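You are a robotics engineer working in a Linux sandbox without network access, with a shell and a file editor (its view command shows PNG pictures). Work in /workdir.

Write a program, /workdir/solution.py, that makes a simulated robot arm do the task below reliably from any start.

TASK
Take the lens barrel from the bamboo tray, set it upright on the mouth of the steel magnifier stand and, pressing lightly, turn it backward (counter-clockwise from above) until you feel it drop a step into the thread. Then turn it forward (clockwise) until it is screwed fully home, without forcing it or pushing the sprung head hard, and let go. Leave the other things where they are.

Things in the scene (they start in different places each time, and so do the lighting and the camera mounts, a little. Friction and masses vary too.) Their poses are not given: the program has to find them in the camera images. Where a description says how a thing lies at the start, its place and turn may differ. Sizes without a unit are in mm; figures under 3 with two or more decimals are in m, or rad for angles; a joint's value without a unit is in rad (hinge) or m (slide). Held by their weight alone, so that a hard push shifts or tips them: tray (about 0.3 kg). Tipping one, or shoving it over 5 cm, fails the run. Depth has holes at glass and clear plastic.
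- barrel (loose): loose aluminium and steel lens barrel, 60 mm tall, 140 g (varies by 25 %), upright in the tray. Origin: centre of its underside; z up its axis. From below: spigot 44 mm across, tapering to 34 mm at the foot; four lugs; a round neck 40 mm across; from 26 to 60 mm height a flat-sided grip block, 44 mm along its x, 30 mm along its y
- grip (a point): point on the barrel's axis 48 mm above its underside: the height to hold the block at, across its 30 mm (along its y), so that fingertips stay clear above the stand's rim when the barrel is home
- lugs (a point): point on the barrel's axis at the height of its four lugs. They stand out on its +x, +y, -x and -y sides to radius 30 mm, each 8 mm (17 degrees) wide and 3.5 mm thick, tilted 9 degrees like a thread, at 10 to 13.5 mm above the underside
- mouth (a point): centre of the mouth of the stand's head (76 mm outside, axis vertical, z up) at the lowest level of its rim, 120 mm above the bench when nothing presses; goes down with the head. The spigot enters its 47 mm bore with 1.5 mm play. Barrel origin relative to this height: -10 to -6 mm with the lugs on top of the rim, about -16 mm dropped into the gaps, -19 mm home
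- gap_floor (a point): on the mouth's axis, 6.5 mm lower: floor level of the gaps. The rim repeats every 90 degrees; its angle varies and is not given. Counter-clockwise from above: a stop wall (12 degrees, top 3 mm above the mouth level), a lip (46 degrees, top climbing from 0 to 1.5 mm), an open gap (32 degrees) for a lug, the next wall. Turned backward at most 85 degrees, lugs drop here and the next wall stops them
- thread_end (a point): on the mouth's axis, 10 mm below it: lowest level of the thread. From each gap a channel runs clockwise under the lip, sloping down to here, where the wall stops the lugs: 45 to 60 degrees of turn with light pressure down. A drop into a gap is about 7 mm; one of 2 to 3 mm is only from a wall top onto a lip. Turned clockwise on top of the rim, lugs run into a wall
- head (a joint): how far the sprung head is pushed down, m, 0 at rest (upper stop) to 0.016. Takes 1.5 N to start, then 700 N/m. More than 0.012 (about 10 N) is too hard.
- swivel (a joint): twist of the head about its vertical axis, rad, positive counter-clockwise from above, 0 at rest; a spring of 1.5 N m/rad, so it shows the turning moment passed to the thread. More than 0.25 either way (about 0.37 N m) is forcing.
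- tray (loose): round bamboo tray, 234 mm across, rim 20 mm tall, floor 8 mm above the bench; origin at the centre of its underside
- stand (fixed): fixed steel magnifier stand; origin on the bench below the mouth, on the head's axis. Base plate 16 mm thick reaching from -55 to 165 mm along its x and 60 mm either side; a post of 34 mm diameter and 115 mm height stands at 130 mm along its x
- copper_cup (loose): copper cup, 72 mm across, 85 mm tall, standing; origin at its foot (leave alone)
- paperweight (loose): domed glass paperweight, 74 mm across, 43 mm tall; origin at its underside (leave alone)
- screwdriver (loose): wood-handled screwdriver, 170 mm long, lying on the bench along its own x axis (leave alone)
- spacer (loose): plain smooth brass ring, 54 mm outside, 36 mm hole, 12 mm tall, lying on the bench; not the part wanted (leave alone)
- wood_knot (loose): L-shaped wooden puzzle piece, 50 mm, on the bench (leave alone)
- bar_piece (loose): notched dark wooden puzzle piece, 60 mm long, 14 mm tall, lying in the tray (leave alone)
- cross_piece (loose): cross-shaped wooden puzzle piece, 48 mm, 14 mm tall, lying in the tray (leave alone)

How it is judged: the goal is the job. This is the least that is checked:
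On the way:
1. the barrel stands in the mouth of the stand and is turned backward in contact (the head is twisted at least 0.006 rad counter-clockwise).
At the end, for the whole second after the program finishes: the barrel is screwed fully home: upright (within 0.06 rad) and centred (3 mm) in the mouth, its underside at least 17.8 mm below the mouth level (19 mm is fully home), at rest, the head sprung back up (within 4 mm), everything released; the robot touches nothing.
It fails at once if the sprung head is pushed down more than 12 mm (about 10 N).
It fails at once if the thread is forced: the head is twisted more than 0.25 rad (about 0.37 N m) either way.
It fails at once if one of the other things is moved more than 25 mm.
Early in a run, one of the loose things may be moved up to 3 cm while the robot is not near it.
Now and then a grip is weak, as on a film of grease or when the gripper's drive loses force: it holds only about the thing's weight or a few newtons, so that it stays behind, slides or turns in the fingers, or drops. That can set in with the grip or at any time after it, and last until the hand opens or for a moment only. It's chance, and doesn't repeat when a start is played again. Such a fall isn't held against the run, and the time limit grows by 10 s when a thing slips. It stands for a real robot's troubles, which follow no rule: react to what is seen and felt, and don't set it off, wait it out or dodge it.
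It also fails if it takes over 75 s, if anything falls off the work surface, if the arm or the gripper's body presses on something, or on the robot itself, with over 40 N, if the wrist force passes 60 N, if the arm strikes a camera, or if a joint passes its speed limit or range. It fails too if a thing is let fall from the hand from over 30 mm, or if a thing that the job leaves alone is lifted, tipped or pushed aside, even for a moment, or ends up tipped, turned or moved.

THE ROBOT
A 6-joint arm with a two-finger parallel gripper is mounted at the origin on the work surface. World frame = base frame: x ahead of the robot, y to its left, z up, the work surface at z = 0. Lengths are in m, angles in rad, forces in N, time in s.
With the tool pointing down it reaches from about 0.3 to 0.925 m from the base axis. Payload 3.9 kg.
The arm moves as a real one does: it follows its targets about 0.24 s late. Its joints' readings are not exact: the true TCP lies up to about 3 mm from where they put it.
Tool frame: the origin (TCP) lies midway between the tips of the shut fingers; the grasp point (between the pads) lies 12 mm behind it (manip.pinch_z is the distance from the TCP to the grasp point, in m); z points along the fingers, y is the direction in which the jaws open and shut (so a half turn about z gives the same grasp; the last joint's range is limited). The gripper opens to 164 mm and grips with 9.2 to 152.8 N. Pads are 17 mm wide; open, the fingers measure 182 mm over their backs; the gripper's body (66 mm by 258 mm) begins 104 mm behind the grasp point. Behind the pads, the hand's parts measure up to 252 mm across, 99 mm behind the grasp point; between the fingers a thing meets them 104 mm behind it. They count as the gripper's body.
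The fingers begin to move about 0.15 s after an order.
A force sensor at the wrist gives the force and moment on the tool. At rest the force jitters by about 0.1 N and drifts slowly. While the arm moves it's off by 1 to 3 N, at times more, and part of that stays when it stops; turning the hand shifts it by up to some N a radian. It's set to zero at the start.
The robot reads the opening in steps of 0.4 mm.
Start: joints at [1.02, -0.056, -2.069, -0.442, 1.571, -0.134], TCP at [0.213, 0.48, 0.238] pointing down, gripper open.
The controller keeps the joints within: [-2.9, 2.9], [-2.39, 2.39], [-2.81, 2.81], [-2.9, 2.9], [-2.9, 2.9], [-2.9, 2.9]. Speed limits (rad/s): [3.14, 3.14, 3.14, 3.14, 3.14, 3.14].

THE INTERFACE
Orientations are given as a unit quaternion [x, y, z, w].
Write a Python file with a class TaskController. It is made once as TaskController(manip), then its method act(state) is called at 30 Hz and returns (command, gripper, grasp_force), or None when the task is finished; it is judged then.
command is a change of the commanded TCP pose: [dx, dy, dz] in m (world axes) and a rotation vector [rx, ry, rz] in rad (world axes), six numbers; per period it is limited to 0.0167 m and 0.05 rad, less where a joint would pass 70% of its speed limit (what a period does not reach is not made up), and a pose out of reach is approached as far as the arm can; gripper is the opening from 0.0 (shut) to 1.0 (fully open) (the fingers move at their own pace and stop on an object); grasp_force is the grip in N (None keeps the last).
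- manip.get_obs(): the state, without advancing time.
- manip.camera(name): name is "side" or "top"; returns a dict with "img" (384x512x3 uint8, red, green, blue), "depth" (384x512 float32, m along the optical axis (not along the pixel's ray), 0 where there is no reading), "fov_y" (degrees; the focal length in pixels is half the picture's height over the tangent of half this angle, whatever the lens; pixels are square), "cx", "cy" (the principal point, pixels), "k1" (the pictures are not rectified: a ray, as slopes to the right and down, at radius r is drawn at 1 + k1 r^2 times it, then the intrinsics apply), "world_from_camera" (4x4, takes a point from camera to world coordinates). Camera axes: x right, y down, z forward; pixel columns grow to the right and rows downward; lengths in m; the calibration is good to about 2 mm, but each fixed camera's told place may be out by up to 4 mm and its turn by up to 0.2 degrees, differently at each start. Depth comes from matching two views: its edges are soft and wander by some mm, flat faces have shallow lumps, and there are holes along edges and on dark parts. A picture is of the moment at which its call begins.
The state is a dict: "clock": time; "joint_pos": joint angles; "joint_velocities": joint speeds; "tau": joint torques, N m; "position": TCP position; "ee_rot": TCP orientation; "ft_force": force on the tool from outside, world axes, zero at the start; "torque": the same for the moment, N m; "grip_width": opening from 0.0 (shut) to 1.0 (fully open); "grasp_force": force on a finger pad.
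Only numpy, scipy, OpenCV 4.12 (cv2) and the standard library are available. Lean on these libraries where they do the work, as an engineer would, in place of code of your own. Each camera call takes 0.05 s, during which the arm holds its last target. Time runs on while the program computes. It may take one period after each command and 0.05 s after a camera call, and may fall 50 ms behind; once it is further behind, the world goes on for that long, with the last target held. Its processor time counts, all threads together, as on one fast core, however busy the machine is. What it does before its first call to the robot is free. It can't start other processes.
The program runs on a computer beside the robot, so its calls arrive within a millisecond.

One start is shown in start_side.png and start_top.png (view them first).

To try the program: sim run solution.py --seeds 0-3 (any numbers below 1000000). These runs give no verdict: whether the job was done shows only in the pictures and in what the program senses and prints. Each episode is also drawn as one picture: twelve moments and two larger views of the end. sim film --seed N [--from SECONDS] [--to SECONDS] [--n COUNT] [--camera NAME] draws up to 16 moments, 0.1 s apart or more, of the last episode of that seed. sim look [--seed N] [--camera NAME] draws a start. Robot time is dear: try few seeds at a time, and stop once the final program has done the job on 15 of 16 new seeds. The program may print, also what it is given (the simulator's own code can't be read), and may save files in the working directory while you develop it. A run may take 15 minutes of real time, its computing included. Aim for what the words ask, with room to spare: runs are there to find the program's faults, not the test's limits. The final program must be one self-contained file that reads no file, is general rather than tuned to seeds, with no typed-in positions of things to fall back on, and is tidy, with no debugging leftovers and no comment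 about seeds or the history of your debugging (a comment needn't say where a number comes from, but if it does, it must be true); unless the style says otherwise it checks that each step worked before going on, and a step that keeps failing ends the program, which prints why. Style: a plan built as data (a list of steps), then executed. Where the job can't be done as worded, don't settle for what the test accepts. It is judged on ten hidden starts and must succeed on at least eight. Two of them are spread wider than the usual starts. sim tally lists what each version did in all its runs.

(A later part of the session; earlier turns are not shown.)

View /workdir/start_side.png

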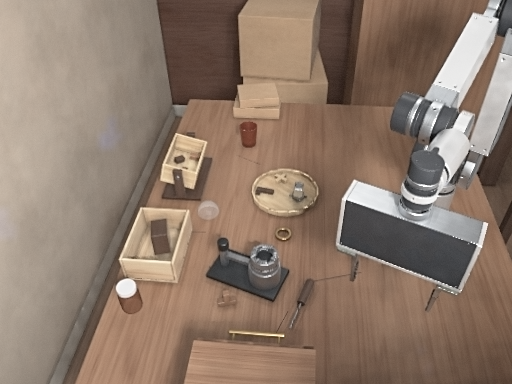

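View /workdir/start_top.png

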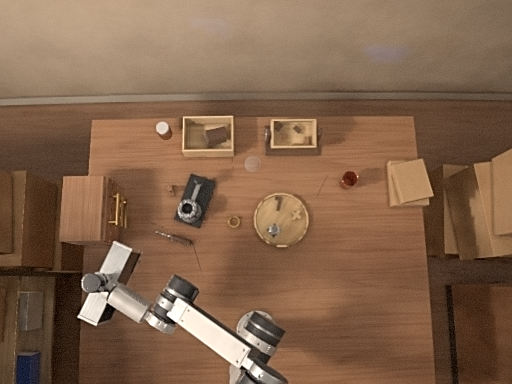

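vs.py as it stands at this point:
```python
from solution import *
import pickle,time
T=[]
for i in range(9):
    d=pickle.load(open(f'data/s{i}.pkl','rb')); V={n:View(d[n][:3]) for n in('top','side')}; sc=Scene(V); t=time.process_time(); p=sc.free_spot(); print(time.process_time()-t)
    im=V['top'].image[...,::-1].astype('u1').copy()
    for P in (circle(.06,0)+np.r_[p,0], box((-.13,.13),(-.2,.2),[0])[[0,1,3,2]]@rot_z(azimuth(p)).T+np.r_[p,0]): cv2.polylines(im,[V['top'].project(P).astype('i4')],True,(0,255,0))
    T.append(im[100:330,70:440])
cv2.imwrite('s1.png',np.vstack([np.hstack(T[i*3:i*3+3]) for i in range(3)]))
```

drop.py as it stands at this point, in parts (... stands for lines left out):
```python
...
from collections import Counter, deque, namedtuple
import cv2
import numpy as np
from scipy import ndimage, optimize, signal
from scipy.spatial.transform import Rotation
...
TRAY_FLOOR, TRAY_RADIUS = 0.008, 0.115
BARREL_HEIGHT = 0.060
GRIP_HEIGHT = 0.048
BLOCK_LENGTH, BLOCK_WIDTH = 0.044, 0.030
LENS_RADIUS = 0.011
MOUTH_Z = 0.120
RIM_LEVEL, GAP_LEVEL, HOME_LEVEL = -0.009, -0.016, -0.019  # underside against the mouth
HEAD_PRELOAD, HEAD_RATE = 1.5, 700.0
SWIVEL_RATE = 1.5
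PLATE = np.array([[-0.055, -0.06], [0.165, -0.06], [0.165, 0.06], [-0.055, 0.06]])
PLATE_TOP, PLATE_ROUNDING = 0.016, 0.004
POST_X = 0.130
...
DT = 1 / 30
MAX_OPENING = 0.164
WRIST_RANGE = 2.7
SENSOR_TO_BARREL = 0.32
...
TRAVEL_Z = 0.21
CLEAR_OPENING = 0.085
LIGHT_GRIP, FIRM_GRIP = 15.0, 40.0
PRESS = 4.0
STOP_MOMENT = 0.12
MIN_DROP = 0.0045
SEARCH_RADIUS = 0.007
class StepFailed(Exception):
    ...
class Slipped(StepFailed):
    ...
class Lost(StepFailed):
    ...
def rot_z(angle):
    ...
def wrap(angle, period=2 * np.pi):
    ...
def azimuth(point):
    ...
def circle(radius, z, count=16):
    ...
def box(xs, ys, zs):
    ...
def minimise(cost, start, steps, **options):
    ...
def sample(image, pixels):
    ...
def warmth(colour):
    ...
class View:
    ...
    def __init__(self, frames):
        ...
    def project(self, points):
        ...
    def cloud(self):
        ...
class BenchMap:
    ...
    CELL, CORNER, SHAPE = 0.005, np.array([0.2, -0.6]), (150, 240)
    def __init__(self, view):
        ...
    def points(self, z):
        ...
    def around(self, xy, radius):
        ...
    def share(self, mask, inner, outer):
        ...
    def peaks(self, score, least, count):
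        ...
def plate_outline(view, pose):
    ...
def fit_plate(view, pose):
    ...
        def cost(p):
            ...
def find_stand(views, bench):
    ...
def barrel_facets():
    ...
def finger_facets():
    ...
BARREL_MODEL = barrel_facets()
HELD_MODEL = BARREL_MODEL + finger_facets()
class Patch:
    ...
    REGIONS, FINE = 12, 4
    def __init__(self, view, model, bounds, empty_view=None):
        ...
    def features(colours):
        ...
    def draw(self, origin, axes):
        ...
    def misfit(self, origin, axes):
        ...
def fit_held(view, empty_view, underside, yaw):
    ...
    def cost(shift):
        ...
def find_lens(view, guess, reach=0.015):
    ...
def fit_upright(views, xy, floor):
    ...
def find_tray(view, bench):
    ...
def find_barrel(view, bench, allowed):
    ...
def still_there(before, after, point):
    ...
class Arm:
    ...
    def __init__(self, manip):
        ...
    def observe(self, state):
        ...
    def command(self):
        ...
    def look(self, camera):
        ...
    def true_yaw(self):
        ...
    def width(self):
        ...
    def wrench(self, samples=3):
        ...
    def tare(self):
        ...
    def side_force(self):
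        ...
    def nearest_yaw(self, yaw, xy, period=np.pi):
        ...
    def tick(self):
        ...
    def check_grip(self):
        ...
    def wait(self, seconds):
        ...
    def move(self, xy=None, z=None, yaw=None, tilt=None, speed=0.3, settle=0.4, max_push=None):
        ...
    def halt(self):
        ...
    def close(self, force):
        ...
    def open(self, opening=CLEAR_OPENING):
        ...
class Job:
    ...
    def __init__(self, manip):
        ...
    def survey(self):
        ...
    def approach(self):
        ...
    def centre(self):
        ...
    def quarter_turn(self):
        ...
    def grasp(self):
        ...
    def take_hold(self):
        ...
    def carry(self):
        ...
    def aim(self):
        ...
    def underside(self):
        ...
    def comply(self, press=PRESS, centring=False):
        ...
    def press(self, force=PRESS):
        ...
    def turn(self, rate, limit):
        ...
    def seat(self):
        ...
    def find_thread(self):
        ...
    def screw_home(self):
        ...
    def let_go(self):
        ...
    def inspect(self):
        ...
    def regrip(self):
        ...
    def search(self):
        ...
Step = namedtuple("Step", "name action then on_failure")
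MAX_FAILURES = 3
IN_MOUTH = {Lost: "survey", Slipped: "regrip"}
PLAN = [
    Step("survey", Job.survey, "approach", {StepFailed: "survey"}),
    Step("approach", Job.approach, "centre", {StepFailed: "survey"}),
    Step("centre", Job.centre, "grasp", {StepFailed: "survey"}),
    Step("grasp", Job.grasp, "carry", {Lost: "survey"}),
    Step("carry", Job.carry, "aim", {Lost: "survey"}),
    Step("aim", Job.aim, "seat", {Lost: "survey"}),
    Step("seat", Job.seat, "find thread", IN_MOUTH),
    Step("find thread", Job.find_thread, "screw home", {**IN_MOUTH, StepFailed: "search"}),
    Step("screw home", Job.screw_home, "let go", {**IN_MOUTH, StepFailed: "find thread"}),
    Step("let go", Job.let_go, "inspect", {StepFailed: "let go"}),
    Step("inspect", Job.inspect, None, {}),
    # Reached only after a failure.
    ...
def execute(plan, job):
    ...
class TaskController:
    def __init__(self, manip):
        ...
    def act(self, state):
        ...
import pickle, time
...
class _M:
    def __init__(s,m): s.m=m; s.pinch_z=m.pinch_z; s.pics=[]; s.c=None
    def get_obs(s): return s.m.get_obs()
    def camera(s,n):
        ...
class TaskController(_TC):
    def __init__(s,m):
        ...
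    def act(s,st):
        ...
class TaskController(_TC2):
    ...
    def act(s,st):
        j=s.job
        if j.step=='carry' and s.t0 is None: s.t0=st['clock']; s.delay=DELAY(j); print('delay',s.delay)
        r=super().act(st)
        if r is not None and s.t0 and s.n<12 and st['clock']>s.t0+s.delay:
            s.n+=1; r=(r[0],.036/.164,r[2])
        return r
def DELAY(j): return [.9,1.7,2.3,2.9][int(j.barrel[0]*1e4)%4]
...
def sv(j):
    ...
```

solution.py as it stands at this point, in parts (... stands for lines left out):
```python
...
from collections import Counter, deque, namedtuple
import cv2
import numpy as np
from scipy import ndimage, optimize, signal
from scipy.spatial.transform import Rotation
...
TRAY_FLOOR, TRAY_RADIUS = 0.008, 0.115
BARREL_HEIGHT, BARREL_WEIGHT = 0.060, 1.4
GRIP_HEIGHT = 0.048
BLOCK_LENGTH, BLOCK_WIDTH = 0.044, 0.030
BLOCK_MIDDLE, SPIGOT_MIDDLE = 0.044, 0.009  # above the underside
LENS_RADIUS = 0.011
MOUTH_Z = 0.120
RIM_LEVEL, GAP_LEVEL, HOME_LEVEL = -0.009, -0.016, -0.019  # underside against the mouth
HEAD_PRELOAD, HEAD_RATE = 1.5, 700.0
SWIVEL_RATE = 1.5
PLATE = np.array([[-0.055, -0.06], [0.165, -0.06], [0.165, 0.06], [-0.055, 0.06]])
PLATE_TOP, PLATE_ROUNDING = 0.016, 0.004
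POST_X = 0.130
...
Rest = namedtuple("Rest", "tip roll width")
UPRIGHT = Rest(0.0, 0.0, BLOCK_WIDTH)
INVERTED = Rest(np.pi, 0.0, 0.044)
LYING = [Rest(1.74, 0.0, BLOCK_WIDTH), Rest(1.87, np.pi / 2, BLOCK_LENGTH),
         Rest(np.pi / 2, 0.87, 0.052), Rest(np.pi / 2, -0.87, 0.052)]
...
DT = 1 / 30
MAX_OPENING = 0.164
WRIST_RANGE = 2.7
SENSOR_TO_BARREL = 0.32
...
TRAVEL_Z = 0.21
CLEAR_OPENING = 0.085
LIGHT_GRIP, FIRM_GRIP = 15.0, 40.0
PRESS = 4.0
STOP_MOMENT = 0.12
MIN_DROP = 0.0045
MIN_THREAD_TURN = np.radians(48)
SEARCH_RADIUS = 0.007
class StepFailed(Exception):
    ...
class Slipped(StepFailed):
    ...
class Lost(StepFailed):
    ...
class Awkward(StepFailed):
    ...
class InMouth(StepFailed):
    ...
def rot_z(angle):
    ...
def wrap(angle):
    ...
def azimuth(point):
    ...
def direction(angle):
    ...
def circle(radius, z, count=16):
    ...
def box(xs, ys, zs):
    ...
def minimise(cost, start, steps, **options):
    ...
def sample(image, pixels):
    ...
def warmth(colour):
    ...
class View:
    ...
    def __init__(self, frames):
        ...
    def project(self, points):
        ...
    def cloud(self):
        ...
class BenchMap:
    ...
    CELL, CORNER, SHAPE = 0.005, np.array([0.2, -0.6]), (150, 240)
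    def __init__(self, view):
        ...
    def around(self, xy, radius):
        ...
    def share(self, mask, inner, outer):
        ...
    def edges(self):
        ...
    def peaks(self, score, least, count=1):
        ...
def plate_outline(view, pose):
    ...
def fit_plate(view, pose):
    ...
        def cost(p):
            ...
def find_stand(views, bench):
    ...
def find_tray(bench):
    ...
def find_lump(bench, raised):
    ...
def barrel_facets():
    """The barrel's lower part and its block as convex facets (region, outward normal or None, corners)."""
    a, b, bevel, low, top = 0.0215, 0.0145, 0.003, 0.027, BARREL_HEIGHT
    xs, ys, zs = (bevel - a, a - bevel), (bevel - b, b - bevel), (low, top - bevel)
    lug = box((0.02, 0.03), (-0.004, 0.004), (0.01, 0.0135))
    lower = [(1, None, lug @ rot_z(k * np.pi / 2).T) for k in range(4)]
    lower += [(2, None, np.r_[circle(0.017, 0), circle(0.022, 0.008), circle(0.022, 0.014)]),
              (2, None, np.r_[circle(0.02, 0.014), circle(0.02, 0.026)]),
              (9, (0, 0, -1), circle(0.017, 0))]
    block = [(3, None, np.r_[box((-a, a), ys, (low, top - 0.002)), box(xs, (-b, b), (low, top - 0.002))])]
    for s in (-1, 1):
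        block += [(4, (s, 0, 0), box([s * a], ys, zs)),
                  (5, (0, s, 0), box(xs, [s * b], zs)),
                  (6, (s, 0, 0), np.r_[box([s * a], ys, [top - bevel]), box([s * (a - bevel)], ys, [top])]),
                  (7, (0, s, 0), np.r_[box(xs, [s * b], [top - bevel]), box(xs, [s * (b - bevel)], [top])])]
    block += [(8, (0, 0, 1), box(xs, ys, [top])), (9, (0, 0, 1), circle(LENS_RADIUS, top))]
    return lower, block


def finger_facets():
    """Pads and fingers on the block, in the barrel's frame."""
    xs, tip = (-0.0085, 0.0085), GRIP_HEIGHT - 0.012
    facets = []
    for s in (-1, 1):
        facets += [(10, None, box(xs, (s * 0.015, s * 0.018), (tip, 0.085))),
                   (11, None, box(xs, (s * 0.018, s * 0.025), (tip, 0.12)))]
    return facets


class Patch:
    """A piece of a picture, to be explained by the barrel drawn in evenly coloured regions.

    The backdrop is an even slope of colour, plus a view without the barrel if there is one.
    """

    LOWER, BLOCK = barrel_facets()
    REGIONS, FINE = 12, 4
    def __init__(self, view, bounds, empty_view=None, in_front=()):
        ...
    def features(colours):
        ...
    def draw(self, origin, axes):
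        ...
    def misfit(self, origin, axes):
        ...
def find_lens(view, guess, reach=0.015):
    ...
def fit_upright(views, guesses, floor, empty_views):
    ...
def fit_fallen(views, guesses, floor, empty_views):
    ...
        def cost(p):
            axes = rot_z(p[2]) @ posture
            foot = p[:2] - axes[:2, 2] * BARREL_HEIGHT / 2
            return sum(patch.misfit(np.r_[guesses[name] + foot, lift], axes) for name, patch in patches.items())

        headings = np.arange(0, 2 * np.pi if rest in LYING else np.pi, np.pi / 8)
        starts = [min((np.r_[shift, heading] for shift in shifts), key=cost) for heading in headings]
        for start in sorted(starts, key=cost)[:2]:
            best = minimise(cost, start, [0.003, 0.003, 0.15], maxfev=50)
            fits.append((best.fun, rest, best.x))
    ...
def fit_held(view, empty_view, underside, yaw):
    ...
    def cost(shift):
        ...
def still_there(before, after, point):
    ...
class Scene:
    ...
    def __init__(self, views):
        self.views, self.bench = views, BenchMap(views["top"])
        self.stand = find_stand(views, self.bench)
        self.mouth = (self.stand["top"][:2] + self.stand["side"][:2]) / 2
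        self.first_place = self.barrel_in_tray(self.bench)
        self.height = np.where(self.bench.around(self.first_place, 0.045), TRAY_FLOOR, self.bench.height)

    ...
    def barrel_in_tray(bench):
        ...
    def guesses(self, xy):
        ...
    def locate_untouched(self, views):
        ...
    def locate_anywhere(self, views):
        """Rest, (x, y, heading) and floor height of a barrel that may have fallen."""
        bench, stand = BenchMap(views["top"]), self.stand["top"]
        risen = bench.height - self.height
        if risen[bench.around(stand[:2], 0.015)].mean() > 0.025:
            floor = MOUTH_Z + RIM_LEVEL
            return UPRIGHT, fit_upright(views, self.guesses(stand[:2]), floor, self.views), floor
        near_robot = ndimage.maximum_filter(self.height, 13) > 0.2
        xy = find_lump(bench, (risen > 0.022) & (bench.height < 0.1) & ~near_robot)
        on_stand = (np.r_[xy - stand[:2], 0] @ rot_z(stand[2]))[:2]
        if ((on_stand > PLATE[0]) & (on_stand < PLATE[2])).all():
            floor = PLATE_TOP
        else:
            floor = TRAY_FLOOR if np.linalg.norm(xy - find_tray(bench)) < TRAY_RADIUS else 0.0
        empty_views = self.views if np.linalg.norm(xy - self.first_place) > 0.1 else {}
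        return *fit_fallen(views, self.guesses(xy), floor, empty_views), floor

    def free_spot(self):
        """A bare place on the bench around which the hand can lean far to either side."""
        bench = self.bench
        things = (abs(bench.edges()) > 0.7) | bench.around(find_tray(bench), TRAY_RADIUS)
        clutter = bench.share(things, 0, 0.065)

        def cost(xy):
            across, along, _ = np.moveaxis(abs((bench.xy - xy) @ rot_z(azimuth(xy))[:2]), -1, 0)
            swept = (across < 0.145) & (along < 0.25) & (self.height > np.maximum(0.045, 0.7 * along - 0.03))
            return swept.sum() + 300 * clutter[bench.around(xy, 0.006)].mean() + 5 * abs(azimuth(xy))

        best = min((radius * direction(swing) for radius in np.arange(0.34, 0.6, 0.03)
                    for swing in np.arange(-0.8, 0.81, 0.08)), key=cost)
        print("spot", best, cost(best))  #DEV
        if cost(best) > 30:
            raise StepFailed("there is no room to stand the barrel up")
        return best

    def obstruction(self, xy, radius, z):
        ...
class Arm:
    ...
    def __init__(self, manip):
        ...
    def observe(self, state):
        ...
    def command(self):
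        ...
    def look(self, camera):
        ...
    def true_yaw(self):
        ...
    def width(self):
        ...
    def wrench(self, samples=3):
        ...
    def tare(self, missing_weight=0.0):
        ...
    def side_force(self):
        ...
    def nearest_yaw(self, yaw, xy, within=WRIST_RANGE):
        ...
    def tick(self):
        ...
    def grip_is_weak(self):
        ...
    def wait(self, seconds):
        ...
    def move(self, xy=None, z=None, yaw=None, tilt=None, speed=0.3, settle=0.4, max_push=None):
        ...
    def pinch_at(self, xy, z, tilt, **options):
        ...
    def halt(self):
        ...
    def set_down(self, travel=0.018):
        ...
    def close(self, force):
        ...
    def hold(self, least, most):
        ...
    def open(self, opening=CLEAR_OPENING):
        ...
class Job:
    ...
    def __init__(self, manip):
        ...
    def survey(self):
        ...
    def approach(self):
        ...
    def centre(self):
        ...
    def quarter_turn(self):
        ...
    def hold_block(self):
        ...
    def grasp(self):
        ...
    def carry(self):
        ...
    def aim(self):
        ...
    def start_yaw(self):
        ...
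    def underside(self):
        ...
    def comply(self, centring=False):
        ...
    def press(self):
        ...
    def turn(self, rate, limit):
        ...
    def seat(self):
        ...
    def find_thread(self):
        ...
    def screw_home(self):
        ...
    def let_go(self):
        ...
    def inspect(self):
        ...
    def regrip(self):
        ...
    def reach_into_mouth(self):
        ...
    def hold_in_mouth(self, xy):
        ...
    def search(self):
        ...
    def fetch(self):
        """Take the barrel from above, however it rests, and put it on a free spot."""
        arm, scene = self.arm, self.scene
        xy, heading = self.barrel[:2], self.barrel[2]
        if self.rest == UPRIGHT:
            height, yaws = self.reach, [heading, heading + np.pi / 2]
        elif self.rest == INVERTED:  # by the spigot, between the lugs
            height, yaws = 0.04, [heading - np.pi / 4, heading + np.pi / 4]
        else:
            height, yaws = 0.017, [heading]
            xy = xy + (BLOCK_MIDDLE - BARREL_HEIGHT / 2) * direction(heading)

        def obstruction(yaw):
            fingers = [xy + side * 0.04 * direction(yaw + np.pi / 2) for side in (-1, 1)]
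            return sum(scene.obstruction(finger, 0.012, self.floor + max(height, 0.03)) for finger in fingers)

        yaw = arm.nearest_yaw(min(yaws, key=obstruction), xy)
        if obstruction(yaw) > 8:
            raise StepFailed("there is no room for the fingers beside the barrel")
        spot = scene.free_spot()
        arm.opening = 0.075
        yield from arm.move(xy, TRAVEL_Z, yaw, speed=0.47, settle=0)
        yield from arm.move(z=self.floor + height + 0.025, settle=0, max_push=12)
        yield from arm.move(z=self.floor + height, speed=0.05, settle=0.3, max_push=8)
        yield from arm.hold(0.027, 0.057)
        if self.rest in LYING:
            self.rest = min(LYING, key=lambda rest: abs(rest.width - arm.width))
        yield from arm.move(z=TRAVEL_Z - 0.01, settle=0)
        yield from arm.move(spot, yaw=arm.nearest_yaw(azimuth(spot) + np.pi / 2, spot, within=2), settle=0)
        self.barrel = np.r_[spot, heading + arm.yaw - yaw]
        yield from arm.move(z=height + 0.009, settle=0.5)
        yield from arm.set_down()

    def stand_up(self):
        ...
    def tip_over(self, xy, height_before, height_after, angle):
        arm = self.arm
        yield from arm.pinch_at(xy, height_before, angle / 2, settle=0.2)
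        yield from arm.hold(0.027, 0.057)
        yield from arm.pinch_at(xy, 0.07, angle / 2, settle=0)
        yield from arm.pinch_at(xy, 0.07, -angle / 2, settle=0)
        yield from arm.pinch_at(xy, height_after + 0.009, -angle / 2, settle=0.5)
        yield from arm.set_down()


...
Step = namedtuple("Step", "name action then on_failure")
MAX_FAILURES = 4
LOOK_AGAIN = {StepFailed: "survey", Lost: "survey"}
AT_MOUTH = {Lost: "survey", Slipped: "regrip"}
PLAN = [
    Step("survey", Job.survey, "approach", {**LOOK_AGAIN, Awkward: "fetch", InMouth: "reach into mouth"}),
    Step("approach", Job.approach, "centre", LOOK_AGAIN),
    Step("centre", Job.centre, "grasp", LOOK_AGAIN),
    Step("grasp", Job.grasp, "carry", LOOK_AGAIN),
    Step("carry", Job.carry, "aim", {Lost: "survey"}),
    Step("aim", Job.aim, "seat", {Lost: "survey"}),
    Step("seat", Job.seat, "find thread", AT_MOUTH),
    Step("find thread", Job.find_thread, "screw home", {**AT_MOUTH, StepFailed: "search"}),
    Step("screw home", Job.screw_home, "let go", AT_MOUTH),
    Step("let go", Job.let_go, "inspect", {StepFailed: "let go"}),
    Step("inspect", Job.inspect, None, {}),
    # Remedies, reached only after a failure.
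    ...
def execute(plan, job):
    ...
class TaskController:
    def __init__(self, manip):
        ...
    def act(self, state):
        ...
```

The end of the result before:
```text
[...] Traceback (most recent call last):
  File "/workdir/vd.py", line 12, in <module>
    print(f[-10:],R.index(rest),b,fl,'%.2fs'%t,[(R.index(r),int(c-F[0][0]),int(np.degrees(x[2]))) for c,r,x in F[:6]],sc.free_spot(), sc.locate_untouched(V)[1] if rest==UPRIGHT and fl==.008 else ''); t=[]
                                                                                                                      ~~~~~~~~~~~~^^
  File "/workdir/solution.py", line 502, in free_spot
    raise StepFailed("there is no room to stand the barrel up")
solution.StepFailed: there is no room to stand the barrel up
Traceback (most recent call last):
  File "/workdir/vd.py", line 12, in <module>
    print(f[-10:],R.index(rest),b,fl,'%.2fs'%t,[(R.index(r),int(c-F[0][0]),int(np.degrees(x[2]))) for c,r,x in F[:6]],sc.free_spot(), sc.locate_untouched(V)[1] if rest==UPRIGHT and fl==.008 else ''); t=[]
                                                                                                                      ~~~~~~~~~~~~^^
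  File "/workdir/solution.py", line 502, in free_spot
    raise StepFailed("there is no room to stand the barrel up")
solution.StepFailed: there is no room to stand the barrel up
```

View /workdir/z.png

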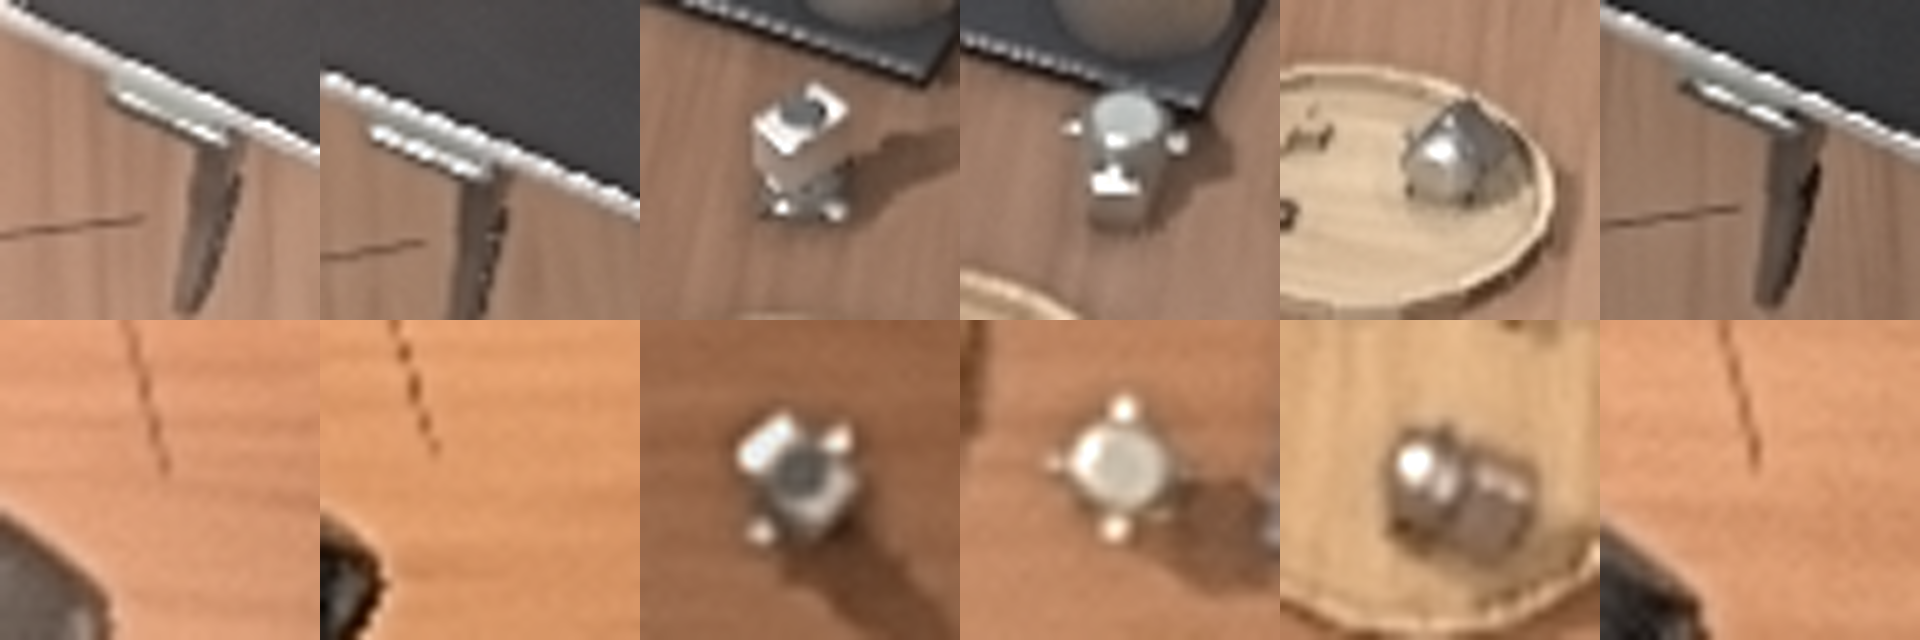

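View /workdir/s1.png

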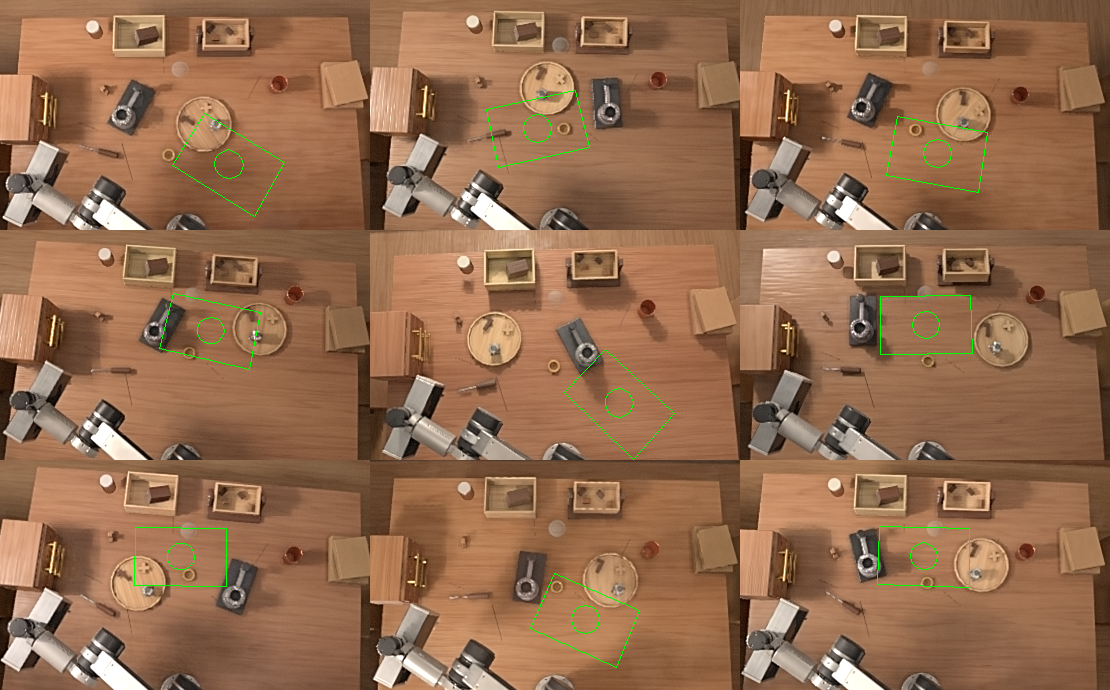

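```bash
cd /workdir; python3 - <<'E'
s=open('solution.py').read()
s=s.replace('''        self.height = np.where(self.bench.around(self.first_place, 0.045), TRAY_FLOOR, self.bench.height)
''','''        # The heights of what stays put: neither the barrel nor the arm, which waits close to its base.
        overhead = (self.bench.height > 0.2) & (self.bench.xy[..., 0] < 0.38)
        self.under_arm = ndimage.maximum_filter(overhead, 13)
        self.height = np.where(self.bench.around(self.first_place, 0.045) | self.under_arm,
                               TRAY_FLOOR, self.bench.height)
''')
s=s.replace('''        near_robot = ndimage.maximum_filter(self.height, 13) > 0.2
''','').replace("~near_robot","~self.under_arm")
s=s.replace('''> 0.7) | bench.around(find_tray(bench), TRAY_RADIUS)
        clutter = bench.share(things, 0, 0.065)''','''> 0.6) | bench.around(find_tray(bench), TRAY_RADIUS) | self.under_arm
        clutter = bench.share(things, 0, 0.07)''')
s=s.replace('''        best = min((radius * direction(swing) for radius in np.arange(0.34, 0.6, 0.03)
                    for swing in np.arange(-0.8, 0.81, 0.08)), key=cost)''','''        grid = box(np.arange(0.27, 0.6, 0.025), np.arange(-0.45, 0.46, 0.025), [0])[:, :2]
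        best = min((xy for xy in grid if 0.34 < np.linalg.norm(xy) < 0.62), key=cost)''').replace("300 * clutter","500 * clutter")
open('solution.py','w').write(s)
E
export OMP_NUM_THREADS=1; python3 vd.py 'data/old/log*' | grep spot;  python3 vd.py; python3 vs.py | grep spot
```

View /workdir/z.png

```text
spot [ 0.47 -0.3 ] 2.840523662372176
spot [0.345 0.075] 1.0703034178191109
spot [ 0.345 -0.05 ] 0.7196272469411265
spot [0.545 0.   ] 3.1320511933232626e-14
spot [0.595 0.05 ] 0.7454474725414777
spot [ 0.32  -0.125] 1.8619922333838503
spot [0.345 0.   ] 5.004048705194546e-14
spot [ 0.27  -0.425] 5.024143618735684
spot [0.345 0.   ] 1.1182681190064981e-14
073476.pkl 0 [ 0.5   -0.201  1.283] 0.008 0.70s [(0, 0, 73), (0, 2, 75), (1, 179, 42), (1, 191, -5), (3, 229, 88), (3, 235, 90)] [0.345 0.   ] [ 0.5   -0.201  1.287]
spot [0.32  0.125] 1.8619922333838193
667404.pkl 5 [ 0.452 -0.089  2.766] 0.008 0.71s [(5, 0, 158), (5, 0, 157), (4, 8, 158), (3, 11, 330), (3, 24, 158), (4, 38, 351)] [0.32  0.125] 
spot [0.395 0.1  ] 1.2397742240784637
732639.pkl 0 [0.56  0.053 0.915] 0.0 0.73s [(0, 0, 52), (0, 1, 54), (1, 262, 138), (1, 262, 49), (3, 276, 96), (3, 278, 95)] [0.395 0.1  ] 
spot [ 0.42 -0.3 ] 3.1012474299140784
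327989.pkl 1 [0.511 0.081 1.454] 0.0 0.76s [(1, 0, 83), (1, 0, -3), (0, 37, 56), (0, 41, 57), (2, 120, 90), (3, 132, 92)] [ 0.42 -0.3 ] 
spot [0.595 0.   ] 3.2653618371328116e-15
506864.pkl 3 [ 0.44  -0.332  1.057] 0.008 0.70s [(3, 0, 60), (3, 0, 60), (5, 39, 72), (4, 40, 47), (5, 43, 249), (4, 50, 55)] [0.595 0.   ] 
spot [0.545 0.275] 4.336552981405219
107737.pkl 3 [0.502 0.122 0.827] 0.008 0.77s [(3, 0, 47), (4, 119, 43), (3, 126, 226), (2, 136, 225), (5, 137, 226), (2, 141, 50)] [0.545 0.275] 
spot [ 0.47 -0.3 ] 2.8405236623721564
spot [0.345 0.075] 1.0703034178191024
spot [ 0.345 -0.05 ] 0.8827593780407774
spot [3.45000000e-01 3.88578059e-16] 2.6448247778660884e-14
spot [0.32  0.125] 1.8619922333838053
spot [5.95000000e-01 3.88578059e-16] 2.2694264768073052e-14
spot [0.595 0.05 ] 0.7454474725414777
spot [ 0.32  -0.125] 1.8619922333837726
spot [3.45000000e-01 3.88578059e-16] -2.7675124671815498e-14
```

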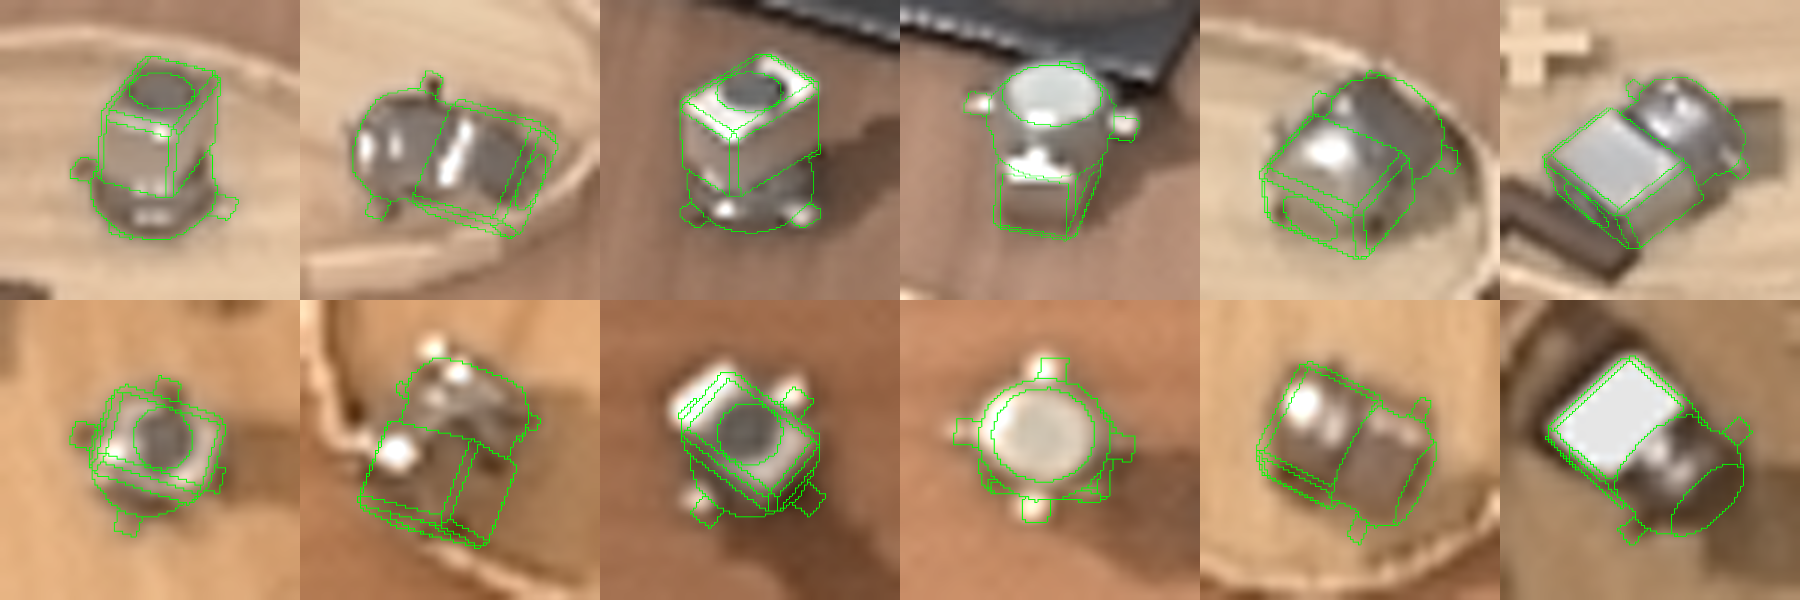

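```bash
cd /workdir; python3 - <<'E'
s=open('solution.py').read()
s=s.replace('''    lower += [(2, None, np.r_[circle(0.017, 0), circle(0.022, 0.008), circle(0.022, 0.014)]),
              (2, None, np.r_[circle(0.02, 0.014), circle(0.02, 0.026)]),
              (9, (0, 0, -1), circle(0.017, 0))]
''','''    foot, waist, shoulder = circle(0.017, 0), circle(0.022, 0.008), circle(0.022, 0.015)
    neck = circle(0.02, 0.015), circle(0.02, 0.026)
    lower += [(2, None, np.r_[foot, waist, shoulder]), (2, None, np.vstack(neck))]
    for k in range(8):
        arc, normal = np.arange(2 * k, 2 * k + 3) % 16, np.r_[direction((k + 0.5) * np.pi / 4), 0]
        lower += [(12 + k, normal, np.r_[neck[0][arc], neck[1][arc]]),
                  (12 + k, normal, np.r_[waist[arc], shoulder[arc]])]
    lower.append((9, (0, 0, -1), foot))
''').replace("REGIONS, FINE = 12, 4","REGIONS, FINE = 20, 4")
open('solution.py','w').write(s)
s=open('vd.py').read()
s=s.replace("im[(lab!=","t.append(cv2.resize(im,(300,300))); im[(lab!=")
open('vd.py','w').write(s)
E
export OMP_NUM_THREADS=1; python3 vd.py 'data/old/log*' | grep -v spot;  python3 vd.py | grep -v spot
```

View /workdir/z.png

```text
617097.pkl 0 [ 0.452 -0.122  1.091] 0.008 0.98s [(0, 0, 62), (0, 2, 62), (3, 113, 95), (3, 114, 91), (5, 158, 94), (5, 158, 95)] [ 0.47 -0.3 ] [ 0.452 -0.122  1.095]
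622377.pkl 0 [0.562 0.086 2.528] 0.008 0.99s [(0, 0, 144), (3, 0, 92), (0, 1, 144), (3, 2, 91), (5, 113, 278), (1, 119, 9)] [0.345 0.075] [ 0.562  0.087 -0.607]
957177.pkl 0 [ 0.469 -0.156  0.79 ] 0.008 0.93s [(0, 0, 45), (0, 1, 43), (3, 109, 86), (3, 109, 85), (5, 139, 87), (1, 159, 11)] [ 0.345 -0.05 ] [ 0.469 -0.156  0.76 ]
839625.pkl 0 [ 0.472 -0.293 -0.089] 0.008 0.90s [(0, 0, -5), (0, 7, 169), (3, 139, 30), (1, 140, 61), (3, 147, 29), (1, 155, 22)] [0.545 0.   ] [ 0.472 -0.293 -0.196]
906735.pkl 0 [0.414 0.173 1.084] 0.008 1.04s [(0, 0, 62), (0, 0, 62), (3, 103, 96), (3, 115, 94), (1, 197, 15), (5, 198, 92)] [0.595 0.05 ] [0.414 0.173 1.108]
820795.pkl 0 [ 0.442 -0.268  0.245] 0.008 0.95s [(0, 0, 14), (0, 2, 12), (1, 237, 56), (1, 240, 54), (5, 285, 91), (5, 289, 85)] [ 0.32  -0.125] [ 0.442 -0.268  0.233]
401843.pkl 0 [ 0.503 -0.222  2.843] 0.008 0.94s [(0, 0, 162), (0, 5, -18), (4, 248, 88), (1, 250, 138), (1, 265, 22), (4, 268, 92)] [0.345 0.   ] [ 0.503 -0.222 -0.29 ]
259214.pkl 0 [ 0.463  0.096 -0.018] 0.008 1.06s [(0, 0, -1), (0, 2, 0), (3, 175, 53), (3, 176, 53), (5, 221, 62), (1, 245, 60)] [ 0.27  -0.425] [0.463 0.097 0.004]
073476.pkl 0 [ 0.5   -0.201  1.23 ] 0.008 0.94s [(0, 0, 70), (0, 3, 72), (3, 174, 89), (3, 174, 89), (1, 181, 47), (1, 184, 34)] [0.345 0.   ] [ 0.5   -0.201  1.278]
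667404.pkl 3 [ 0.455 -0.094  5.888] 0.008 0.99s [(3, 0, 337), (2, 33, -15), (2, 33, 343), (5, 35, 154), (5, 36, 156), (4, 36, 339)] [0.32  0.125] 
732639.pkl 0 [0.56  0.053 0.904] 0.0 0.99s [(0, 0, 51), (0, 3, 52), (3, 210, 95), (3, 217, 93), (1, 231, 51), (1, 236, 141)] [0.395 0.1  ] 
327989.pkl 1 [ 0.512  0.081 -0.056] 0.0 0.99s [(1, 0, -3), (1, 13, 83), (0, 43, 55), (0, 52, 56), (3, 81, 92), (2, 82, 90)] [ 0.42 -0.3 ] 
506864.pkl 5 [ 0.442 -0.331  4.378] 0.008 0.93s [(5, 0, 250), (5, 11, 256), (3, 28, 57), (4, 48, 270), (4, 60, 264), (3, 96, 227)] [0.595 0.   ] 
107737.pkl 3 [0.502 0.122 0.816] 0.008 1.00s [(3, 0, 46), (3, 1, 47), (4, 128, 44), (2, 161, 48), (5, 166, 44), (5, 193, 224)] [0.545 0.275]
```

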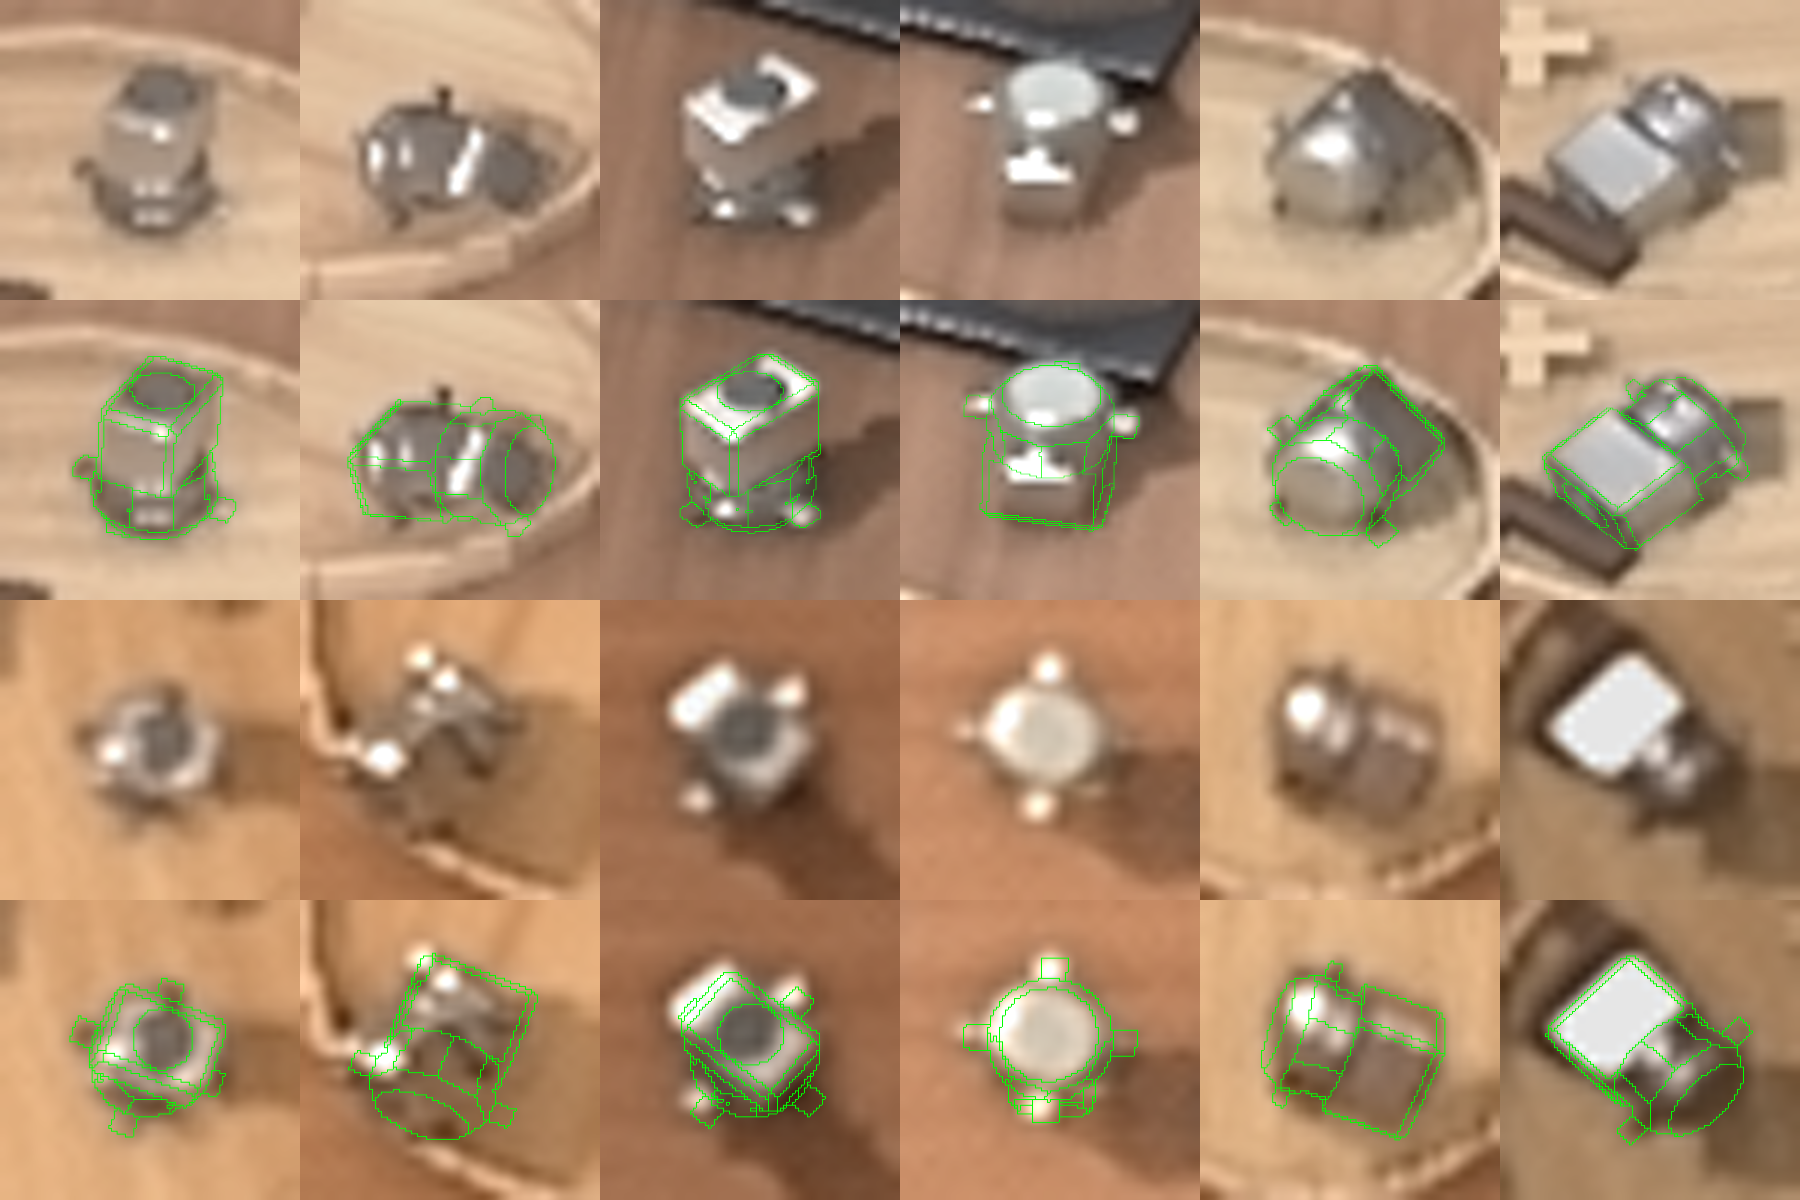

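```bash
cd /workdir; python3 - <<'E'
s=open('solution.py').read()
s=s.replace("            fits.append((best.fun, rest, best.x))","""            # A lying model shows more regions and so fits anything a little better.
            fits.append((best.fun + (40 if rest in LYING else 0), rest, best.x))""")
s=s.replace('''        yield from arm.hold(0.027, 0.057)
        if self.rest in LYING:
''','''        yield from arm.hold(0.027, 0.063)
        if self.rest in LYING:
            if arm.width > 0.056:  # these are the lugs, so the block is at the other end
                heading, yaw = heading + np.pi, arm.yaw
                yield from arm.open(0.075)
                yield from arm.move(xy + (2 * BLOCK_MIDDLE - BARREL_HEIGHT) * direction(heading), max_push=8)
                yield from arm.hold(0.027, 0.056)
'''.replace("heading, yaw = heading + np.pi, arm.yaw","heading += np.pi"))
open('solution.py','w').write(s)
E
mv data/log_* data/old/; cat solution.py devtail.py droptail.py > drop.py; echo 'def DELAY(j): return [.9,1.7,2.3,2.9][int(j.barrel[0]*1e4)%4]' >> drop.py; sim run drop.py --seeds 11,13,14,15
```

```text
seed 11: ran (44.78 s, 1.18 s of it while the program computed)
  peaks (forces smoothed over 0.04 s; joint_speed as a share of its limit): {'wrist_N': 3.74, 'joint_speed': 0.55}
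  printed:
    168495529.pkl
    survey [0.   0.   0.03] [ 0.471 -0.164  0.141] 0.008
    still 0.93 (15, 15)
    delay 2.3
    12.1 s: 'carry' failed: the barrel left the fingers
    survey [0.   0.   0.03] [0.517 0.033 0.663] 0.0
    still 0.94 (15, 15)
    aim [ 3.8 -0.2]
    seat [-8.2  0.2  0.2]
    wall [ 12.1  -8.2 -13.5]
    home [ 57.2   8.5 -22.1] [0.1 1. ]
    inspect [-2. -1.  0.]
    the barrel is screwed home
    max Fz 4.0 Tz -0.18 0.16 lat 2.5
seed 13: ran (20.57 s, 4.12 s of it while the program computed)
  peaks (forces smoothed over 0.04 s; joint_speed as a share of its limit): {'wrist_N': 2.73, 'joint_speed': 0.58}
  printed:
    126450779.pkl
    survey [0.   0.   0.03] [0.554 0.227 1.014] 0.008
    still 0.99 (15, 15)
    delay 1.7
    10.7 s: 'carry' failed: the barrel left the fingers
    survey [1.74 0.   0.03] [0.537 0.042 3.662] 0.0
    14.1 s: 'survey' failed: the barrel has toppled
    14.1 s: 'fetch' failed: there is no room for the fingers beside the barrel
    survey [1.74 0.   0.03] [0.538 0.042 3.649] 0.0
    14.1 s: 'survey' failed: the barrel has toppled
    14.1 s: 'fetch' failed: there is no room for the fingers beside the barrel
    survey [1.74 0.   0.03] [0.537 0.042 3.663] 0.0
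    14.1 s: 'survey' failed: the barrel has toppled
    14.1 s: 'fetch' failed: there is no room for the fingers beside the barrel
    survey [1.74 0.   0.03] [0.537 0.042 3.664] 0.0
    14.1 s: 'survey' failed: the barrel has toppled
    giving up at 'survey'
seed 14: stopped at 75.00 s: out of time (75.0 s, 2.48 s of it while the program computed)
  peaks (forces smoothed over 0.04 s; joint_speed as a share of its limit): {'wrist_N': 7.97, 'joint_speed': 0.5}
  printed:
    213128901.pkl
    survey [0.   0.   0.03] [ 0.46   0.047 -1.205] 0.008
    still 0.97 (15, 15)
    delay 1.7
    10.7 s: 'carry' failed: the barrel left the fingers
    survey [3.14 0.   0.04] [0.485 0.083 2.809] 0.008
    15.0 s: 'survey' failed: the barrel has toppled
    spot [0.545 0.275] 4.336552981405219
    survey [0.   0.   0.03] [0.527 0.31  1.159] 0.0
    still 1.0 (15, 15)
    aim [ 1.6 -5.5]
    seat [-6.1  0.   0. ]
    wall [ 91.   -6.1 -14.8]
    home [ 57.5   3.5 -18.3] [-0.3  0.4]
seed 15: ran (48.18 s, 1.18 s of it while the program computed)
  peaks (forces smoothed over 0.04 s; joint_speed as a share of its limit): {'wrist_N': 4.3, 'joint_speed': 0.43}
  printed:
    165775447.pkl
    survey [0.   0.   0.03] [ 0.476 -0.279  0.168] 0.008
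    still 0.95 (15, 15)
    delay 1.7
    11.9 s: 'carry' failed: the barrel left the fingers
    survey [0.   0.   0.03] [ 0.485 -0.256  0.181] 0.008
    still 0.93 (15, 15)
    aim [ 6.  -1.9]
    seat [-7.9 -0.1 -0.4]
    wall [ 27.   -7.9 -15.8]
    home [ 56.6   3.3 -19. ] [ 0.1 -1.6]
    inspect [ 2. -1.  0.]
    the barrel is screwed home
    max Fz 4.8 Tz -0.16 0.18 lat 4.0
seed 11 drawn, picture: /workdir/pics/film_36_11.png
seed 13 drawn, picture: /workdir/pics/film_36_13.png
seed 14 drawn, picture: /workdir/pics/film_36_14.png
seed 15 drawn, picture: /workdir/pics/film_36_15.png
4 run
```

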